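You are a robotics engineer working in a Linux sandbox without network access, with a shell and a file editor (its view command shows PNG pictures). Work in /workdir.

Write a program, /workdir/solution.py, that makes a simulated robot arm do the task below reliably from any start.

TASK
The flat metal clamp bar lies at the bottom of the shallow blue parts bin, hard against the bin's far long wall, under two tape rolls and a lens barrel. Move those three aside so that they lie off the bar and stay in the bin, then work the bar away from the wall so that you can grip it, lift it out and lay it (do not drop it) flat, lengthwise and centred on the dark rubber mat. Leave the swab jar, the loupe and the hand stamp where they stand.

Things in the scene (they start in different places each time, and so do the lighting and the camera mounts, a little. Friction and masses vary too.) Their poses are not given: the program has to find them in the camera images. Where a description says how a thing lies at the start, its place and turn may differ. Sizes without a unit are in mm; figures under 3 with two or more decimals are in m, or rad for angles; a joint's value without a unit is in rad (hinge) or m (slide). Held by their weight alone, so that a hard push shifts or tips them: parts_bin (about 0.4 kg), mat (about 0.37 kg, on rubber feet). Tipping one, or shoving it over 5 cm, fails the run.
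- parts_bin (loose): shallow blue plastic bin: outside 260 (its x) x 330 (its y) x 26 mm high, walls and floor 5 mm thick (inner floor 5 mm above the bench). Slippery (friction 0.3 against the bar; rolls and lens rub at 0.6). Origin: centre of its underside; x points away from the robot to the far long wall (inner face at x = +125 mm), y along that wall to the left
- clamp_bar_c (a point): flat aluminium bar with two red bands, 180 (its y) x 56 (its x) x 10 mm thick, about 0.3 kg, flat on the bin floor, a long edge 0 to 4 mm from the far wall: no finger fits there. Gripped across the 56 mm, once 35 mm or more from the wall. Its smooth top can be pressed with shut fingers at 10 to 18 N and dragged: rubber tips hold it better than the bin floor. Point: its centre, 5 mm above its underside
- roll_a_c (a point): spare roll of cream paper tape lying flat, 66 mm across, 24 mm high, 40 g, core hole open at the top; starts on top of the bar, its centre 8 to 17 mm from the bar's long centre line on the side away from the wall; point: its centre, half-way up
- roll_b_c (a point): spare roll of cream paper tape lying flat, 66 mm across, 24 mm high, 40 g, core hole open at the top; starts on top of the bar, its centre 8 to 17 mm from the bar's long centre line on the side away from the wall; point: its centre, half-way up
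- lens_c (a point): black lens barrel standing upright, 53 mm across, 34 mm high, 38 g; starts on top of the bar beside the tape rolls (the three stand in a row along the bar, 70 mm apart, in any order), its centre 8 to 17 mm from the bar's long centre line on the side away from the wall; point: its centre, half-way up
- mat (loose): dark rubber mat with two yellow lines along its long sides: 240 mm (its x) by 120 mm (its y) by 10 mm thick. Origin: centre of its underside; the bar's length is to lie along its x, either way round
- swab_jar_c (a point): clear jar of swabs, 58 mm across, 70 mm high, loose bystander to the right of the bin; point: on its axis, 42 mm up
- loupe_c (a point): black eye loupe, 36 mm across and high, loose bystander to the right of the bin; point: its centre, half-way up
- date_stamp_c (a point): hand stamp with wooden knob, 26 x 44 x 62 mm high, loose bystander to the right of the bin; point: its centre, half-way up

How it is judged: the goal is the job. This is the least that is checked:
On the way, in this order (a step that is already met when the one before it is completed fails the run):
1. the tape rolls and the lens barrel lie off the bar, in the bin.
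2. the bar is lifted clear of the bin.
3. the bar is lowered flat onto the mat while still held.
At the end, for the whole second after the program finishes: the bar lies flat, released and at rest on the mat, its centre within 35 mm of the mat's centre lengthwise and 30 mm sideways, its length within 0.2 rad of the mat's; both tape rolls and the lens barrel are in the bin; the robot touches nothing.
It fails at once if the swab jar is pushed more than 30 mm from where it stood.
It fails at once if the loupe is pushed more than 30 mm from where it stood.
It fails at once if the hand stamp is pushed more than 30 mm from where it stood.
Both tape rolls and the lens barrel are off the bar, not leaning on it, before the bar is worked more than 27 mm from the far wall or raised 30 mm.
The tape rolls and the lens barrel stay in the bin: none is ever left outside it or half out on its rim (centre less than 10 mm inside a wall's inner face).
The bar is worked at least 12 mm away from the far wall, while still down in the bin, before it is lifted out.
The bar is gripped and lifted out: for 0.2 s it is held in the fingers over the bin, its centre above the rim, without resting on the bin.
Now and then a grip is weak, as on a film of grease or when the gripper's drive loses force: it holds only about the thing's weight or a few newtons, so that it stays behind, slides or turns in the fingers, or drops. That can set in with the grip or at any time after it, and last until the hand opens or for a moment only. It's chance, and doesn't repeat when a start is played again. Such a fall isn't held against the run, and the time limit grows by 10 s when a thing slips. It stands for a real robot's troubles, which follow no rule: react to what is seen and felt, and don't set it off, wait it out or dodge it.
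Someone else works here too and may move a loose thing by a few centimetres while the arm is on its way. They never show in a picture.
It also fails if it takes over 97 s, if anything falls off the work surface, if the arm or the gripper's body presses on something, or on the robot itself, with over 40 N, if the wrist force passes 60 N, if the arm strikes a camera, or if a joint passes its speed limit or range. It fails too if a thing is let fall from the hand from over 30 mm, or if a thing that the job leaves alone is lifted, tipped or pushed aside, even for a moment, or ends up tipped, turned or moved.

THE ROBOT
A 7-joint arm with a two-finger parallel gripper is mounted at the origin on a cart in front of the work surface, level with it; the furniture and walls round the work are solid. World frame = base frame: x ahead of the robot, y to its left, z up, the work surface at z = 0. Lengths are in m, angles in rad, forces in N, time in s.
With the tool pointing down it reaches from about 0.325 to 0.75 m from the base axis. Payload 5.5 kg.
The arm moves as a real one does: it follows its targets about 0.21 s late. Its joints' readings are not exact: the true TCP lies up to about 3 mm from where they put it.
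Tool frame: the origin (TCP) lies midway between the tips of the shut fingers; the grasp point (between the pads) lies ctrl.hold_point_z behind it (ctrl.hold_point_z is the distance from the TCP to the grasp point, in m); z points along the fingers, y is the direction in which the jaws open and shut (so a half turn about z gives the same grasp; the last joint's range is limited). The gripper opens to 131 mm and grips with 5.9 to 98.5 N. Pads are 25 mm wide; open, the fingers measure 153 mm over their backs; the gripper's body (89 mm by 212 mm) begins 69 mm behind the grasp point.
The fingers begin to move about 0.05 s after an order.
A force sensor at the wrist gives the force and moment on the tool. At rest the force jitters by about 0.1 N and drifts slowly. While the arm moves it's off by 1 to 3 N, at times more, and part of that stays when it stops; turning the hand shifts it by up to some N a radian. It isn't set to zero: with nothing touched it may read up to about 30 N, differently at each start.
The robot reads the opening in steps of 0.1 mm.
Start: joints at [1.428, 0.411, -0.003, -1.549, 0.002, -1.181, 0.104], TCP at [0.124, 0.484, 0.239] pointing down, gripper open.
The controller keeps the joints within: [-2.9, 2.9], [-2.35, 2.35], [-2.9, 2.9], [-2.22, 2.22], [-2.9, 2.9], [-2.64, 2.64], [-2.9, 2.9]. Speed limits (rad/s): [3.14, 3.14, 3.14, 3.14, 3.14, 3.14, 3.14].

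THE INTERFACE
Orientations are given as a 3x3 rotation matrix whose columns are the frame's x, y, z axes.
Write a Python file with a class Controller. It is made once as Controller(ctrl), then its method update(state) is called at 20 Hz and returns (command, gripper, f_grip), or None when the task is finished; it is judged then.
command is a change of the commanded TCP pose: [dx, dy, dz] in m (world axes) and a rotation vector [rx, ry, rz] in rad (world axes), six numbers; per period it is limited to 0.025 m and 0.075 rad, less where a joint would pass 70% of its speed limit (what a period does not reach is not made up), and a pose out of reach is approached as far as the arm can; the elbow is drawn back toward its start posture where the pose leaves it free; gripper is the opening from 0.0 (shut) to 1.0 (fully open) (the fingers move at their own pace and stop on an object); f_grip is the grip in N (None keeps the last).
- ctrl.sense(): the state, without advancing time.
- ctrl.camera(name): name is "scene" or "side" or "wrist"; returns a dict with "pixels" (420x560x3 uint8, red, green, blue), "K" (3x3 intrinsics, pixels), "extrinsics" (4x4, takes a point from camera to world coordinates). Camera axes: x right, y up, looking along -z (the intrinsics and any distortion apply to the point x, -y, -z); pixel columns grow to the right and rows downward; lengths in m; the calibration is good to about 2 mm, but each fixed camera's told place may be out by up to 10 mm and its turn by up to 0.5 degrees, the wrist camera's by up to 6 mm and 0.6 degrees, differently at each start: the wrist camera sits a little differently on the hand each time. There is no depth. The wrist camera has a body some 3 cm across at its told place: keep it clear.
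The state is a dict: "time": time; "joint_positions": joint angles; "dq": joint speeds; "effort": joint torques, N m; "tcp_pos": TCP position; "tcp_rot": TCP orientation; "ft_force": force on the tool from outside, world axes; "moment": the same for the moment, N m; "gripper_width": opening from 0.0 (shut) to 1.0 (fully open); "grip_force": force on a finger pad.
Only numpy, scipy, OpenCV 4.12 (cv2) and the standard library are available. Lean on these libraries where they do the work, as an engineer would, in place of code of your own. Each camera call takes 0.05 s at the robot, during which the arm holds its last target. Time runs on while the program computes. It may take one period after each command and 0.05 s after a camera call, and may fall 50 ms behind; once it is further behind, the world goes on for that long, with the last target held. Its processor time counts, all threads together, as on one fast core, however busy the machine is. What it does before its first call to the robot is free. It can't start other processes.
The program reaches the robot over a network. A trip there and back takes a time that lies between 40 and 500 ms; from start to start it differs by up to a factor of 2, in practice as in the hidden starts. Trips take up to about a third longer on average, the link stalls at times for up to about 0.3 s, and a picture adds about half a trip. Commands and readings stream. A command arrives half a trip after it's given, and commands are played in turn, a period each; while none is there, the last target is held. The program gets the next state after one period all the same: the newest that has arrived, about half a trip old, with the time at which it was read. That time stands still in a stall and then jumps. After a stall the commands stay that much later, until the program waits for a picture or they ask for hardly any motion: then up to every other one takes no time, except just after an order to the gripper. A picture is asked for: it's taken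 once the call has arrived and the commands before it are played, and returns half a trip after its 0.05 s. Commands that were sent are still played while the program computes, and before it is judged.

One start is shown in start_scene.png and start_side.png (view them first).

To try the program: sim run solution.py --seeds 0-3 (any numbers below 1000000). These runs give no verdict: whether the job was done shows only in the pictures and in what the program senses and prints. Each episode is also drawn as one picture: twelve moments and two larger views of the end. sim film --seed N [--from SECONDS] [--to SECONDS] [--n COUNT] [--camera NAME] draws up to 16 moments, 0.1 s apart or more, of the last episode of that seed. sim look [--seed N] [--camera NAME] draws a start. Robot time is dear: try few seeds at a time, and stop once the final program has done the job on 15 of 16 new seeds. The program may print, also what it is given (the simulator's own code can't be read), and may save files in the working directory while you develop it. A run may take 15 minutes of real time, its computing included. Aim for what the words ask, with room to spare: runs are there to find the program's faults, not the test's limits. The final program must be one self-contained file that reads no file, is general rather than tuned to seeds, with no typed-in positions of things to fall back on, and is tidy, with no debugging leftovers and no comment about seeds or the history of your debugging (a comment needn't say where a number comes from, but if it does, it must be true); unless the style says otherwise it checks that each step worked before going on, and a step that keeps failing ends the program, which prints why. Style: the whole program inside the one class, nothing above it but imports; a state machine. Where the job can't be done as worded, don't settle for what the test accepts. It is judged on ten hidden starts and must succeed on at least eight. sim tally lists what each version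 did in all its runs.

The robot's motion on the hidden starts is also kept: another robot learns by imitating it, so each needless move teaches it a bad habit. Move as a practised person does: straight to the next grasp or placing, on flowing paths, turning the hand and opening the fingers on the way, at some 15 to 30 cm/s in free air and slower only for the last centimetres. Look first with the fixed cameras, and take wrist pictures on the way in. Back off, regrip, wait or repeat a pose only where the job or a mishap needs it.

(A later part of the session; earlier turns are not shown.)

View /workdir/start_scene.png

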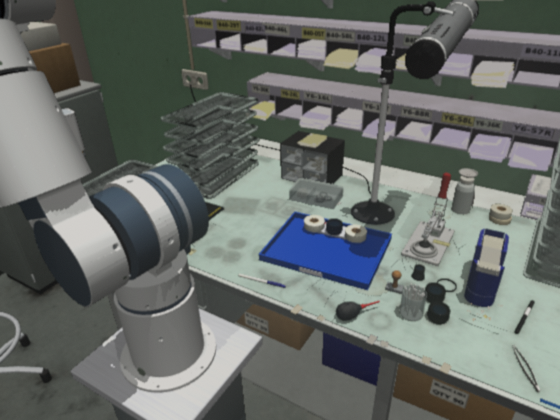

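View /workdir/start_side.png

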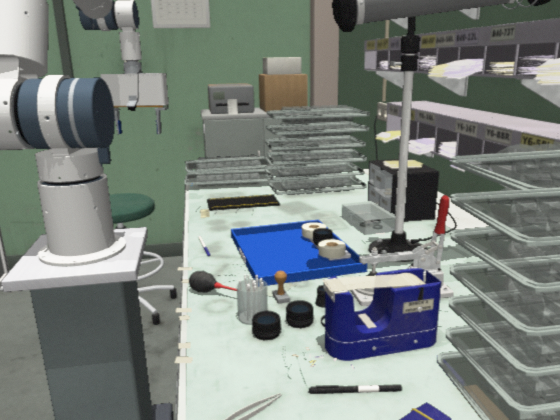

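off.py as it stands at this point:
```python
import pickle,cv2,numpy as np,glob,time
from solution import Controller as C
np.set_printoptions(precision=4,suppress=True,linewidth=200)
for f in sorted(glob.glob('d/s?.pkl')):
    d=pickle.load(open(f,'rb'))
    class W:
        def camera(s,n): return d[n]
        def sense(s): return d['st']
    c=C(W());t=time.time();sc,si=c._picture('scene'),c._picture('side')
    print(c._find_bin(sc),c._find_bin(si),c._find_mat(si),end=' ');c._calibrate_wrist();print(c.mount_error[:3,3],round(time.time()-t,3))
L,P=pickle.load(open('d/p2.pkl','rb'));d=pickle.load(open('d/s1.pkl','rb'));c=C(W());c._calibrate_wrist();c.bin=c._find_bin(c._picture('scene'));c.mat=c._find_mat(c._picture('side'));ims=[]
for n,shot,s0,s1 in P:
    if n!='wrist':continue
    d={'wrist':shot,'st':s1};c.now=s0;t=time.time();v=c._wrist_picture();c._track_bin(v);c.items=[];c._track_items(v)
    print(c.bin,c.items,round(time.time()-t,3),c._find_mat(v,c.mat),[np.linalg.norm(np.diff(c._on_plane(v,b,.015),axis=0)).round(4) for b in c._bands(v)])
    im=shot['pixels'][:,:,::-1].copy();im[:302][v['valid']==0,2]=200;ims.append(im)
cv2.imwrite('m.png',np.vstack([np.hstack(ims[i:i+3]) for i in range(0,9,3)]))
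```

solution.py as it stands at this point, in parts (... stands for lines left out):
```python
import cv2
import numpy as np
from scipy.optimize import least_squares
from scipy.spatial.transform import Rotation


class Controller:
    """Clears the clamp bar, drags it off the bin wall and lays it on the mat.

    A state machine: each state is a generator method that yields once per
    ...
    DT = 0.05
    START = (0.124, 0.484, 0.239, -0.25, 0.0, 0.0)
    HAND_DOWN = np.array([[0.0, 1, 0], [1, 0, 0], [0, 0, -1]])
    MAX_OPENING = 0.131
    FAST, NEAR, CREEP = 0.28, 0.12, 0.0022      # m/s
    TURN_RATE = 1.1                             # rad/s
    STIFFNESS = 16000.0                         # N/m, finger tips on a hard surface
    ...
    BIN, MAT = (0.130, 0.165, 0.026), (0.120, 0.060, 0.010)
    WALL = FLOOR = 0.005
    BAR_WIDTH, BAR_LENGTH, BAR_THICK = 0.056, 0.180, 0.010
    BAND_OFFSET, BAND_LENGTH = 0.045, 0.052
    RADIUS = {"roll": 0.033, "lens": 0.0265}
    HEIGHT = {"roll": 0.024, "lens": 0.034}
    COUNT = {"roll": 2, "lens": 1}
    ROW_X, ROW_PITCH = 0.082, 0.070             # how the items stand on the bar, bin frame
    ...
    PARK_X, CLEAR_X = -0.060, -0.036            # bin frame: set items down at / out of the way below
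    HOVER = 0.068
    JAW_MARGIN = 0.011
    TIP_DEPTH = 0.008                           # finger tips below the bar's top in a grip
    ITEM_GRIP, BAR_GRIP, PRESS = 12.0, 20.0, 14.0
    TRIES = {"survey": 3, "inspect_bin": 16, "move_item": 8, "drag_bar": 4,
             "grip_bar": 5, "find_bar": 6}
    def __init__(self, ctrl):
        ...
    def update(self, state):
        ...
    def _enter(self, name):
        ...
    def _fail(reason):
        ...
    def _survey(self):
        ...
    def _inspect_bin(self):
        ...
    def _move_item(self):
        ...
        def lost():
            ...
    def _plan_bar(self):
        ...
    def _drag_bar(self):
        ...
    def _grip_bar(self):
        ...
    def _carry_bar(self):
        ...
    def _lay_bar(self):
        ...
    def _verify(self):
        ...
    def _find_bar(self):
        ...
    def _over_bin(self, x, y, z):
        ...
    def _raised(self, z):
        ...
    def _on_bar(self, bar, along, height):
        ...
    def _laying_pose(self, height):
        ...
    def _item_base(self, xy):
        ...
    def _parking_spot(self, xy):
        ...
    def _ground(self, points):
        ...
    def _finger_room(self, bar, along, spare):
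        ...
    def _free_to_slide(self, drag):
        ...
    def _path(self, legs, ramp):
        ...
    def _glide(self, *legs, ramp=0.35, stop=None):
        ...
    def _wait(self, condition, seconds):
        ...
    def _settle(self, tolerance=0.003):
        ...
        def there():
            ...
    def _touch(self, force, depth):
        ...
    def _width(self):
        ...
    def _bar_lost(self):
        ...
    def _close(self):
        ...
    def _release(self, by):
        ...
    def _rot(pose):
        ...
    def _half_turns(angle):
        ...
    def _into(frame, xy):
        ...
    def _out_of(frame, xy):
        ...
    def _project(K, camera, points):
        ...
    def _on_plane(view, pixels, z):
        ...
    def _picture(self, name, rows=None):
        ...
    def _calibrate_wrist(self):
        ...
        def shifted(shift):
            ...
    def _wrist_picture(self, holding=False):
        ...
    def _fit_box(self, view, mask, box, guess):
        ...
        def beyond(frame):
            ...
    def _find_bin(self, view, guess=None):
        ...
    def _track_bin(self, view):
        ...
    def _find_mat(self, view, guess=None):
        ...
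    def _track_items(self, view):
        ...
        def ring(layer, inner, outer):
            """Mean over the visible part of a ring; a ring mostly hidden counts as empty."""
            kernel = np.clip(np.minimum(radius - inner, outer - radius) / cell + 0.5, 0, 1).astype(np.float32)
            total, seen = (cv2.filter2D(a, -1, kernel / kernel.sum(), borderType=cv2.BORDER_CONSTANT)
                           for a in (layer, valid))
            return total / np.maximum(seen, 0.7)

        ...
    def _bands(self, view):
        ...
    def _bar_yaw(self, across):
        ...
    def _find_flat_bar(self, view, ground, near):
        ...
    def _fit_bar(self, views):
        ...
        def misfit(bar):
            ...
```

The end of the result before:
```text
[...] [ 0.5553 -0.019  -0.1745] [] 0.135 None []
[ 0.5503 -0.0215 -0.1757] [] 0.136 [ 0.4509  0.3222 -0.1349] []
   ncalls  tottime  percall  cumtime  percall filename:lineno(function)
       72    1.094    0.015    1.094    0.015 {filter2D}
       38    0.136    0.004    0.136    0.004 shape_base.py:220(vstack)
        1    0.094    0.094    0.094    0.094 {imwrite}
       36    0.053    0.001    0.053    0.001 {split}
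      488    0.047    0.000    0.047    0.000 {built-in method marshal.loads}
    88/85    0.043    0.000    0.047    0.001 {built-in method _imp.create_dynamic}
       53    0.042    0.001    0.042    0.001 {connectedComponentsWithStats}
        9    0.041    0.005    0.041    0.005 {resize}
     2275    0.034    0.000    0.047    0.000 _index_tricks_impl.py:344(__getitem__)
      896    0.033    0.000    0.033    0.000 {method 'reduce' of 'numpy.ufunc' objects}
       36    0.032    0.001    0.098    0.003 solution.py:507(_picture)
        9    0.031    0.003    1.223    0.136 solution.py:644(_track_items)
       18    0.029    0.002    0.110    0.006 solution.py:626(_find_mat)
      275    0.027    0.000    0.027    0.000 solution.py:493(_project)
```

```bash
cd /workdir; python3 - <<'E'
s=open('solution.py').read()
s=s.replace('''(cv2.filter2D(a, -1, kernel / kernel.sum(), borderType=cv2.BORDER_CONSTANT)
                           for a in (layer, valid))''','''(fftconvolve(a, kernel / kernel.sum(), "same") for a in (layer, valid))''').replace("from scipy.spatial","from scipy.signal import fftconvolve\nfrom scipy.spatial")
open('solution.py','w').write(s)
E
OMP_NUM_THREADS=1 python3 off.py | tail -5; cat solution.py devtail.py > dev.py; sim run dev.py --seeds 0-1
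```

```text
[ 0.5551 -0.0189 -0.1682] [('roll', array([0.0797, 0.0208])), ('roll', array([ 0.0778, -0.0489])), ('lens', array([0.0867, 0.09  ]))] 0.031 None []
[ 0.5548 -0.0189 -0.1636] [('roll', array([ 0.0783, -0.0493])), ('roll', array([0.0804, 0.0201])), ('lens', array([0.0877, 0.0937]))] 0.029 None [np.float64(0.0525), np.float64(0.0185)]
[ 0.5555 -0.019  -0.1761] [('roll', array([0.08  , 0.0198])), ('roll', array([ 0.0785, -0.0502])), ('lens', array([0.079 , 0.0872]))] 0.03 None []
[ 0.5553 -0.019  -0.1745] [] 0.025 None []
[ 0.5503 -0.0215 -0.1757] [] 0.024 [ 0.4509  0.3222 -0.1349] []
seed 0: ran (31.73 s)
  peaks (forces smoothed over 0.04 s; joint_speed as a share of its limit): {'wrist_N': 40.31, 'joint_speed': 0.46}
  printed:
    3.6 inspect_bin bin[546, 22, -211] []
    3.6 move_item bin[535, 25, -200] [('r', [87, 105]), ('l', [87, 29])]
    8.2 inspect_bin
    8.2 move_item bin[535, 25, -200] [('r', [-59, 117]), ('l', [87, 31])]
    12.7 inspect_bin
    12.7 move_item bin[535, 25, -199] [('r', [84, -33]), ('l', [-70, 33]), ('r', [-59, 117])]
    17.8 inspect_bin
    17.8 plan_bar bin[535, 25, -198] [('r', [-59, 117]), ('r', [-59, -47]), ('l', [-65, 32])]
    17.8 drag_bar bar[636, 40, 15, -190, 0, 0] inbin[97, 34] drag[-43, 8, 0] at[0, 8] zerr0.0 flat1
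    24.4 plan_bar bin[535, 25, -201] [('r', [-59, 117]), ('r', [-59, -47]), ('l', [-65, 32])]
    24.4 grip_bar bar[596, 48, 15, -191, 0, 0] inbin[56, 34] drag[-43, 8, 0] at[0, 8] zerr-0.5 flat1
    26.2 carry_bar mat[414, 321, -29]
    Giving up: the mat is not where it was seen
    30.0 failed
    tag 460806 visits {'inspect_bin': 4, 'move_item': 3, 'plan_bar': 2}
seed 1: ran (37.2 s)
  peaks (forces smoothed over 0.04 s; joint_speed as a share of its limit): {'wrist_N': 41.31, 'joint_speed': 0.45}
  printed:
    3.3 inspect_bin bin[500, 21, 130] []
    3.3 move_item bin[491, 18, 130] [('r', [86, 75])]
    8.0 inspect_bin
    8.0 move_item bin[490, 18, 123] [('r', [86, 3]), ('r', [-60, 85])]
    12.5 inspect_bin
    12.5 move_item bin[490, 18, 123] [('r', [-60, 4]), ('l', [90, -69]), ('r', [-60, 85])]
    17.0 inspect_bin
    17.0 plan_bar bin[491, 18, 133] [('r', [-60, 86]), ('r', [-61, 5]), ('l', [-64, -77])]
    17.0 drag_bar bar[585, 32, 15, 142, 0, 0] inbin[95, 2] drag[10, 1, 0] at[0, 8] zerr0.0 flat1
    22.7 plan_bar bin[495, 18, 127] [('r', [-60, 86]), ('r', [-61, 5]), ('l', [-64, -77])]
    22.7 drag_bar bar[592, 32, 15, 132, 0, 0] inbin[97, 1] drag[-46, -6, 0] at[0, 8] zerr-0.4 flat1
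    28.9 plan_bar bin[494, 18, 126] [('r', [-60, 86]), ('r', [-61, 5]), ('l', [-64, -77])]
    28.9 grip_bar bar[549, 25, 15, 130, 0, 0] inbin[55, 0] drag[-46, -6, 0] at[0, 8] zerr-0.4 flat1
    30.4 carry_bar mat[399, 342, -131]
    32.9 lay_bar mat[396, 344, -139]
    34.7 verify
    35.8 done mat[397, 346, -143] final[-2, 2, -11]
    tag 442904 visits {'inspect_bin': 4, 'move_item': 3, 'plan_bar': 3, 'drag_bar': 2}
seed 0 drawn, picture: /workdir/pics/film_11_0.png
seed 1 drawn, picture: /workdir/pics/film_11_1.png
2 run
```

View /workdir/pics/film_11_1.png

```bash
cd /workdir; cat > show.py <<'E'
import pickle,cv2,numpy as np,sys
import matplotlib; 
E
python3 show.py; cat > show.py <<'E'
import pickle,cv2,numpy as np,sys
np.set_printoptions(precision=1,suppress=True,linewidth=200)
L,P,ev=pickle.load(open(f'd/r{sys.argv[1]}.pkl','rb'))
if len(sys.argv)>2:
    k=int(sys.argv[4]) if len(sys.argv)>4 else 2
    for s,p,g,n in L[::k]:
        if float(sys.argv[2])<s['time']<float(sys.argv[3]): print('%.2f'%s['time'],n[:6],p[:3]*1e3,s['tcp_pos']*1e3,s['ft_force']-L[0][0]['ft_force'],round(g*1e3),round(s['gripper_width']*131,1),round(s['grip_force'],1))
im=[]
for p in P[3:]:
    i=p['shot']['pixels'][:320,:,::-1].copy();cv2.putText(i,'%.1f %s'%(p['after']['time'],p['state']),(5,15),0,.5,(0,0,255));im.append(i)
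while len(im)%3: im.append(im[0]*0)
cv2.imwrite('m.png',np.vstack([np.hstack(im[i:i+3]) for i in range(0,len(im),3)]))
E
python3 show.py 460806 3 8.5; python3 show.py 460806 17 27
```

View /workdir/m.png

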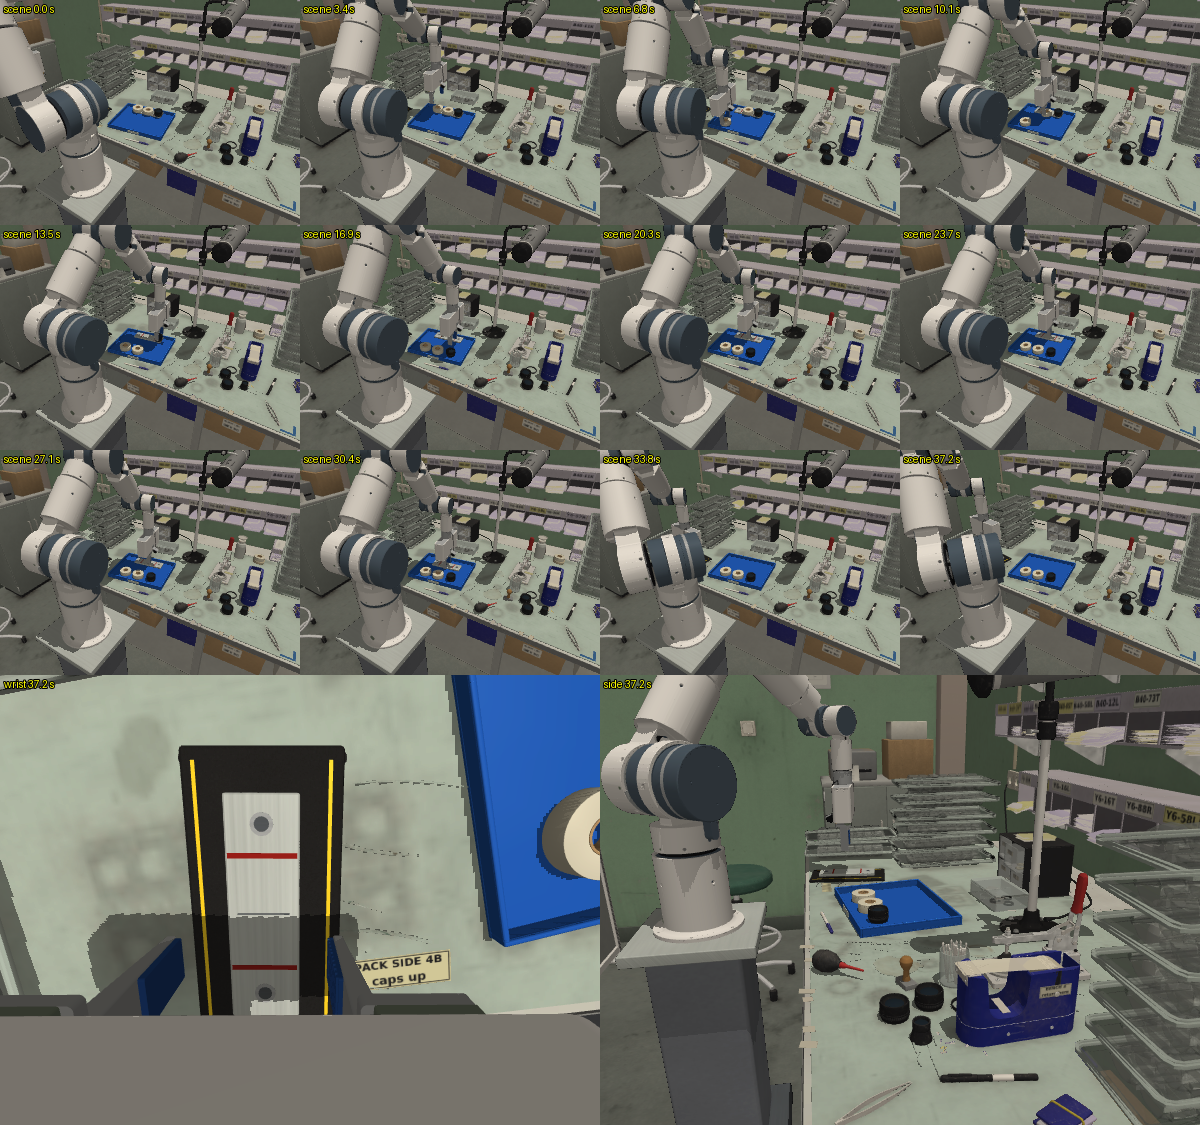

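```text
3.08 survey [610.6  97.6 108.1] [527.7 161.8 131.8] [0.4 1.2 1. ] 131 131.0 0.0
3.18 survey [626.5  85.1 103.8] [549.  144.7 125.9] [-0.3 -0.3  0. ] 131 131.0 0.0
3.28 survey [636.1  77.4 101.2] [570.3 127.7 120.1] [ 0.3 -0.   0.2] 131 131.0 0.0
3.39 survey [640.   74.3 100.2] [592.5 109.6 113.7] [-0.5 -0.2  0.6] 131 131.0 0.0
3.49 survey [640.7  73.8 100. ] [610.4  94.5 108.3] [ 0.4  0.4 -0.2] 131 131.0 0.0
3.59 move_i [640.7  74.   99.7] [623.7  82.8 103.9] [ 0.4 -0.   0. ] 88 131.0 0.0
3.92 move_i [640.7  77.8  95.9] [639.1  75.2 100.2] [-0.1  0.4  0.1] 88 131.0 0.0
4.02 move_i [640.7  88.1  85.5] [640.   75.  100.1] [-0.5  0.6  0.5] 88 128.3 0.0
4.12 move_i [640.7 100.8  71.7] [640.3  74.9  99.6] [-0.2 -0.1  0.6] 88 107.4 0.0
4.22 move_i [640.8 108.9  58.4] [640.5  76.1  97.1] [-0.5 -0.3  1.1] 88 91.0 0.0
4.32 move_i [640.8 111.1  46.1] [643.1  80.1  91.4] [-0.2 -1.   0.8] 88 88.5 0.0
4.42 move_i [640.8 111.2  36.1] [643.2  93.   79.5] [-0.5  0.4  0.7] 88 88.1 0.0
4.53 move_i [640.8 111.2  31.3] [641.3 104.   65.7] [-0.2  1.6  0.2] 88 88.1 0.0
4.62 move_i [640.8 111.2  30.5] [640.8 109.1  53.2] [-0.   0.4  0.2] 88 88.1 0.0
4.72 move_i [640.8 111.2  30.5] [640.6 110.1  42.6] [-0.3  0.4 -0.1] 88 88.1 0.0
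4.83 move_i [640.8 111.2  30.5] [640.4 110.3  35.4] [-0.3  0.2 -0.5] 88 88.1 0.0
4.92 move_i [640.8 111.2  30.5] [640.7 111.   32.3] [-0.2  0.4  0.1] 0 88.1 0.0
5.02 move_i [640.8 111.2  30.5] [641.  111.6  31.4] [-0.4  0.2  0.2] 0 88.1 0.0
5.12 move_i [640.8 111.2  30.5] [641.1 112.3  31. ] [-0.7  0.1  0.3] 0 85.3 0.0
5.22 move_i [640.8 111.2  30.5] [640.9 112.8  30.6] [-0.7 -0.1  0.7] 0 66.3 0.5
5.32 move_i [640.7 111.2  30.6] [640.9 113.   30.5] [-0.6 -0.6  3.3] 0 64.7 12.0
5.42 move_i [640.3 111.3  32.5] [640.9 113.   30.5] [-1.8  0.8  7.5] 0 64.7 12.0
5.53 move_i [636.9 112.2  36.6] [641.  113.   30.5] [-2.6  1.2 10.8] 0 64.7 12.1
5.62 move_i [624.3 116.   39.4] [641.  113.   30.4] [-3.2  1.7 13.7] 0 64.7 12.1
5.72 move_i [603.3 122.2  39.4] [640.9 113.   30.4] [-1.7  1.8 16.7] 0 64.7 12.1
5.83 move_i [580.4 129.2  38.7] [638.1 112.2  30.5] [1.8 0.3 6.5] 0 64.7 12.1
5.92 move_i [557.4 136.1  38. ] [628.3 113.6  30.8] [ 1.3 -0.7  0.7] 0 64.7 12.0
6.02 move_i [534.6 142.9  37.3] [613.9 119.7  31.6] [0.1 0.7 0.3] 0 64.7 12.0
6.12 move_i [515.7 148.5  35.4] [594.9 125.8  32.6] [-0.2  0.2  0.2] 0 64.7 12.0
6.22 move_i [505.5 151.4  31.2] [571.7 133.6  32.9] [-1.  -0.7  0.3] 0 64.7 12.0
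6.31 move_i [501.6 152.3  25.6] [553.3 139.6  32.7] [-1.3 -0.3  0. ] 0 64.7 12.0
6.42 move_i [499.7 152.7  21.7] [529.9 147.2  31.9] [-1.9  0.6 -0.1] 0 64.7 12.0
6.53 move_i [499.2 152.8  20.6] [515.7 151.5  29.3] [-1.5 -0.1  0.1] 0 64.7 12.0
6.62 move_i [499.1 152.8  20.5] [507.2 153.3  25.1] [-1.2  0.7 -0. ] 0 64.7 12.0
6.72 move_i [499.1 152.8  20.5] [502.8 152.9  22.3] [-0.4  0.2 -0.1] 0 64.7 12.0
6.83 move_i [499.1 152.8  20.5] [501.2 152.8  21. ] [-0.4  0.3 -0.2] 75 64.7 12.0
6.92 move_i [499.1 152.8  20.5] [500.8 152.9  20.7] [-0.3  0.5  3.6] 75 64.7 12.0
7.03 move_i [499.1 152.8  22.3] [499.8 153.   20.1] [-0.6  0.2 -0.2] 75 72.2 0.0
7.12 move_i [499.1 152.8  31.3] [499.7 153.1  20.2] [-0.4  0.3  0.5] 75 74.4 0.0
7.22 move_i [499.8 152.2  46.9] [499.5 153.1  20.1] [-0.4  0.4  0.3] 75 74.7 0.0
7.33 move_i [506.1 146.4  59.6] [499.4 153.2  20.6] [ 0.1  0.4 -0.7] 75 74.7 0.0
7.41 move_i [521.8 131.9  64.4] [497.7 152.6  24.6] [-0.4  0.6 -0.3] 75 74.7 0.0
7.53 move_i [542.  113.3  65.4] [496.7 151.7  37.3] [-0.8  0.1 -0.1] 88 74.7 0.0
7.62 move_i [562.6  94.3  66. ] [503.2 151.4  51.1] [-1.3  2.6  0.4] 88 74.7 0.0
7.72 move_i [583.2  75.3  66.7] [514.6 139.3  60.1] [-1.4  0.8  0. ] 88 77.4 0.0
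7.83 move_i [603.4  56.6  67.3] [532.6 124.8  67.7] [-0.1  1.4  1.5] 88 86.5 0.0
7.92 move_i [618.7  42.5  67.8] [551.4 107.5  70.1] [-0.9  1.3  1.1] 88 87.8 0.0
8.03 move_i [624.6  37.1  68. ] [570.9  88.9  71. ] [-0.4  0.6 -0.4] 88 87.9 0.0
8.12 move_i [625.1  36.6  68. ] [590.6  70.3  71.6] [-0.5  0.3  0.9] 88 88.1 0.0
8.44 move_i [625.3  36.8  66.4] [622.3  39.   70.6] [-0.3 -0.2  0.5] 75 88.1 0.0
17.07 move_i [470.6  -7.6  54.3] [466.1  -7.8  19.8] [-0.4  0.4  0.3] 74 73.8 0.0
17.18 move_i [485.6  -5.8  63. ] [465.8  -7.9  20.5] [0.1 0.4 0.7] 74 73.8 0.0
17.27 move_i [511.   -2.7  65.4] [463.2  -8.   23.7] [-0.5 -0.1 -1.2] 74 73.8 0.0
17.38 move_i [538.8   0.7  66.2] [465.6  -7.6  36.2] [-1.2 -0.2 -0.5] 74 73.8 0.0
17.48 move_i [566.1   4.1  67.1] [473.   -6.1  49.6] [-0.8  0.9  0.1] 0 73.8 0.0
17.57 move_i [586.5   6.6  67.7] [487.7  -5.7  59.8] [-2.4  0.8 -0.7] 0 73.8 0.0
17.68 move_i [594.1   7.5  68. ] [511.7  -2.6  66.9] [-1.   1.3  0.9] 0 71.1 0.0
17.77 move_i [594.6   7.6  68. ] [536.3   1.1  68.7] [-0.6  0.6  0.3] 0 52.1 0.0
18.14 drag_b [596.    8.6  67.1] [590.2   7.5  69.3] [-0.3  0.2  0.6] 0 0.4 0.0
18.24 drag_b [603.   14.   62.4] [592.5   8.   68.9] [-0.7 -0.1  0.1] 0 0.4 0.0
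18.34 drag_b [615.6  23.7  53.9] [593.7   8.   68.4] [-0.4 -0.3  0.4] 0 0.4 0.0
18.44 drag_b [628.1  33.3  44.6] [595.7   8.6  67.6] [-1.  -0.1  1. ] 0 0.4 0.0
18.54 drag_b [635.   38.5  35.9] [601.1  11.4  64.6] [-1.2  0.3  1.5] 0 0.4 0.0
18.64 drag_b [636.3  39.6  27.9] [610.5  16.2  58.1] [-0.8 -0.1  0.8] 0 0.4 0.0
18.73 drag_b [636.3  39.6  21.6] [619.2  23.7  50.7] [-0.2  0.7  0.4] 0 0.4 0.0
18.84 drag_b [636.3  39.6  18.9] [628.7  32.3  40. ] [0.1 1.2 0. ] 0 0.4 0.0
18.93 drag_b [636.3  39.6  18.5] [631.   35.7  32.4] [-0.3  0.9 -0.1] 0 0.4 0.0
19.04 drag_b [636.3  39.6  18.5] [633.5  37.7  25.3] [-0.3  0.   0.2] 0 0.4 0.0
19.14 drag_b [636.3  39.6  18.5] [634.7  38.6  21.3] [-0.6  0.2  0.2] 0 0.4 0.0
19.23 drag_b [636.3  39.6  18.4] [635.5  39.1  19.7] [-0.6  0.7  0.5] 0 0.4 0.0
19.34 drag_b [636.3  39.6  18.2] [636.2  39.6  19.1] [-0.6  0.2  0. ] 0 0.4 0.0
19.44 drag_b [636.3  39.6  18. ] [636.6  40.1  18.8] [-0.5  0.3  0.2] 0 0.4 0.0
19.54 drag_b [636.3  39.6  17.7] [636.9  40.5  18.6] [-0.3  0.3  0.6] 0 0.4 0.0
19.64 drag_b [636.3  39.6  17.5] [637.2  40.9  18.4] [-0.3  0.7  0.7] 0 0.4 0.0
19.74 drag_b [636.3  39.6  17.3] [637.4  41.2  18.3] [-0.5  0.4  0.7] 0 0.4 0.0
19.83 drag_b [636.3  39.6  17.1] [637.7  41.6  18.1] [-0.4  0.3  0.5] 0 0.4 0.0
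19.94 drag_b [636.3  39.6  16.9] [638.   41.8  18. ] [-0.4  0.6  0.6] 0 0.4 0.0
20.04 drag_b [636.3  39.6  16.6] [637.4  40.9  17.5] [-0.6  0.4  0.7] 0 0.4 0.0
20.14 drag_b [636.3  39.6  16.4] [636.9  40.3  17. ] [-0.4  0.3  0.5] 0 0.4 0.0
20.24 drag_b [636.3  39.6  16.2] [636.7  40.1  16.7] [-0.5  0.4  0.5] 0 0.4 0.0
20.34 drag_b [636.3  39.6  16. ] [636.6  40.   16.4] [-0.3  0.2  0.5] 0 0.4 0.0
20.44 drag_b [636.3  39.6  15.8] [636.5  39.9  16.1] [-0.2  0.3  0.5] 0 0.4 0.0
20.54 drag_b [636.3  39.6  15.5] [636.4  39.9  15.9] [-0.1  0.2  0.5] 0 0.4 0.0
20.64 drag_b [636.3  39.6  15.3] [636.4  39.9  15.6] [-0.   0.1  0.4] 0 0.4 0.0
20.73 drag_b [636.3  39.6  15.1] [636.4  39.9  15.4] [-0.2  0.4  0.4] 0 0.4 0.0
20.84 drag_b [636.3  39.6  14.9] [636.4  39.9  15.2] [-0.1  0.2  0.6] 0 0.4 0.0
20.94 drag_b [636.3  39.6  14.7] [636.4  39.9  15. ] [-0.3  0.2  0.3] 0 0.4 0.0
21.04 drag_b [636.3  39.6  14.4] [636.4  39.9  14.7] [-0.4  0.3  0.5] 0 0.4 0.0
21.14 drag_b [636.3  39.6  14.2] [636.4  39.9  14.5] [-0.4  0.5  1.5] 0 0.4 0.5
21.24 drag_b [636.3  39.6  14.1] [636.4  39.9  14.5] [-1.2  0.6  3.5] 0 0.4 1.5
21.33 drag_b [636.3  39.6  14.1] [636.4  39.9  14.5] [-1.8  0.9  5.7] 0 0.4 2.5
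21.44 drag_b [636.3  39.6  14.1] [636.4  39.9  14.5] [-2.8  1.2  8.6] 0 0.4 3.9
21.54 drag_b [636.3  39.6  14.1] [636.4  39.9  14.5] [-3.2  1.3  9.8] 0 0.4 4.6
21.64 drag_b [636.3  39.6  14.1] [636.4  39.9  14.4] [-3.5  1.5 10.7] 0 0.4 5.1
21.73 drag_b [635.8  39.7  14.1] [636.4  39.9  14.4] [-3.6  1.5 11.7] 0 0.4 5.5
21.84 drag_b [634.2  40.   14.1] [636.4  39.9  14.4] [-3.8  1.7 12.7] 0 0.4 6.1
21.94 drag_b [631.2  40.5  14. ] [636.4  39.9  14.4] [-3.7  1.9 13.8] 0 0.4 6.6
22.03 drag_b [627.5  41.3  14.1] [636.4  39.9  14.4] [-4.   2.1 18.3] 0 0.4 8.8
22.14 drag_b [623.5  42.   14.2] [636.4  39.9  14.3] [-3.8  3.1 31.3] 0 0.4 15.4
22.15 drag_b [619.6  42.8  14.3] [636.4  39.9  14.3] [-4.   3.3 32.6] 0 0.4 16.1
22.15 drag_b [615.7  43.5  14.4] [636.4  39.9  14.3] [-4.   3.3 32.6] 0 0.4 16.1
22.44 drag_b [611.7  44.3  14.5] [635.2  40.1  14.3] [ 8.3 -0.6 28.6] 0 0.4 14.1
22.54 drag_b [607.8  45.   14.6] [634.   40.3  14.3] [ 9.3 -0.6 28.8] 0 0.4 14.2
22.64 drag_b [603.9  45.8  14.7] [631.5  40.7  14.3] [ 8.6 -1.1 29. ] 0 0.4 14.3
22.73 drag_b [600.   46.5  14.8] [628.3  41.2  14.3] [ 8.5 -1.  28.6] 0 0.4 14.0
22.84 drag_b [596.5  47.2  14.9] [624.1  42.   14.3] [ 8.6 -0.8 27.7] 0 0.4 13.6
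22.94 drag_b [594.2  47.7  15. ] [620.1  42.9  14.3] [ 8.  -0.9 27.3] 0 0.4 13.3
23.04 drag_b [593.2  47.8  15.1] [616.   43.7  14.4] [ 7.8 -1.6 26.7] 0 0.4 13.0
23.14 drag_b [593.1  47.9  15.2] [612.   44.5  14.4] [ 7.9 -1.  25.9] 0 0.4 12.8
23.24 drag_b [593.1  47.9  15.2] [608.   45.4  14.4] [ 7.3 -1.1 25.7] 0 0.4 12.5
23.33 drag_b [593.1  47.9  15.3] [604.8  46.   14.4] [ 7.5 -0.9 24.8] 0 0.4 12.2
23.43 drag_b [593.1  47.9  16.1] [602.2  46.6  14.4] [ 7.1 -0.9 24.4] 0 0.4 11.8
23.54 drag_b [593.1  47.9  20. ] [600.7  46.9  14.4] [ 7.2 -0.8 23.7] 0 0.4 11.6
23.64 drag_b [593.1  47.9  25.6] [599.9  47.   14.4] [ 6.9 -1.1 22.6] 0 0.4 11.2
23.74 drag_b [593.1  47.9  28.6] [599.   47.2  14.4] [ 5.7 -1.1 17.6] 0 0.4 8.6
23.81 drag_b [593.1  47.9  29. ] [597.8  47.6  14.5] [ 4.1 -0.6  7.9] 0 0.4 3.8
23.94 drag_b [593.1  47.9  29. ] [592.4  48.1  16.8] [-0.1  0.4 -0.1] 0 0.4 0.0
24.03 drag_b [593.1  47.9  29. ] [592.4  48.1  21.7] [-0.5  0.4  0.4] 78 0.4 0.0
24.06 drag_b [593.1  47.9  29. ] [592.4  48.1  22.8] [-0.6  0.4  0. ] 78 0.4 0.0
24.06 drag_b [593.1  47.9  29. ] [592.4  48.1  22.8] [-0.6  0.4  0. ] 78 0.4 0.0
24.34 drag_b [593.1  47.9  29. ] [591.7  48.2  27.1] [-0.2 -0.1  0.6] 78 33.5 0.0
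24.44 grip_b [593.2  47.9  28.9] [591.6  48.1  27.4] [-0.4 -0.   0.6] 78 56.8 0.0
24.96 grip_b [594.3  47.7  27.4] [593.   48.2  28.4] [-0.7  0.6  0.5] 78 78.1 0.0
25.06 grip_b [595.8  47.6  22.8] [593.1  48.2  28.5] [-0.6  0.4  0.6] 78 78.1 0.0
25.16 grip_b [596.3  47.5  16.2] [593.4  48.3  28.6] [-0.7  0.3  0.5] 78 78.1 0.0
25.26 grip_b [596.3  47.5  10.2] [594.7  48.5  29.2] [-0.5 -0.   0.5] 78 78.1 0.0
25.36 grip_b [596.3  47.5   7.1] [596.5  48.7  28.4] [-0.4  0.2  1.8] 78 78.1 0.0
25.46 grip_b [596.3  47.5   6.5] [596.4  49.1  21.4] [-0.9  0.4  0.2] 78 78.1 0.0
25.55 grip_b [596.3  47.5   6.5] [596.   49.2  14.8] [-0.4 -0.  -0.1] 78 78.1 0.0
25.66 grip_b [596.3  47.5   6.5] [596.4  48.9   9.9] [-0.5  0.5  0.1] 78 78.1 0.0
25.76 grip_b [596.3  47.5   6.5] [596.9  48.9   7.9] [-0.5  0.5  0.9] 0 78.1 0.0
25.86 grip_b [596.3  47.5   6.5] [597.3  48.8   7.3] [-0.6  0.5  0.7] 0 78.1 0.0
25.96 grip_b [596.3  47.5   6.5] [597.5  48.4   7. ] [-0.4  0.1  0.8] 0 75.3 0.0
26.06 grip_b [596.3  47.5   6.5] [597.3  48.1   6.8] [-4.1  0.5  1.6] 0 56.3 0.7
26.16 carry_ [596.3  47.5   6.6] [597.4  48.1   6.8] [-1.4  0.9  2.9] 0 55.7 20.0
26.26 carry_ [596.3  47.5   8.8] [597.4  48.    6.8] [-1.2  1.3  5.4] 0 55.7 20.0
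26.36 carry_ [596.3  47.5  15.8] [597.4  48.    6.8] [-1.3  1.4  7.1] 0 55.7 20.0
26.46 carry_ [596.3  47.5  27.6] [597.4  48.    6.8] [-1.4  1.5  7.1] 0 55.7 20.0
26.56 carry_ [596.1  47.9  41.3] [597.4  48.    6.8] [-1.   1.6  6.8] 0 55.7 20.0
26.66 carry_ [593.6  51.6  53.3] [594.2  47.4   7.3] [-0.8  1.7 -4.8] 0 55.7 20.0
26.76 carry_ [586.1  62.9  61.4] [592.1  45.8  16.1] [-0.1 -0.5 -4.6] 0 55.7 20.0
26.85 carry_ [573.8  81.3  65.7] [593.2  45.3  29. ] [-1.9  0.2 -4.2] 0 55.7 20.0
26.92 carry_ [559.6 102.5  68.5] [594.7  46.   38.8] [ 0.5 -0.1 -3.2] 0 55.7 20.0
26.92 carry_ [545.4 123.9  71.3] [594.7  46.   38.8] [ 0.5 -0.1 -3.2] 0 55.7 20.0
Traceback (most recent call last):
  File "/workdir/show.py", line 2, in <module>
    import matplotlib;
    ^^^^^^^^^^^^^^^^^
ModuleNotFoundError: No module named 'matplotlib'
```

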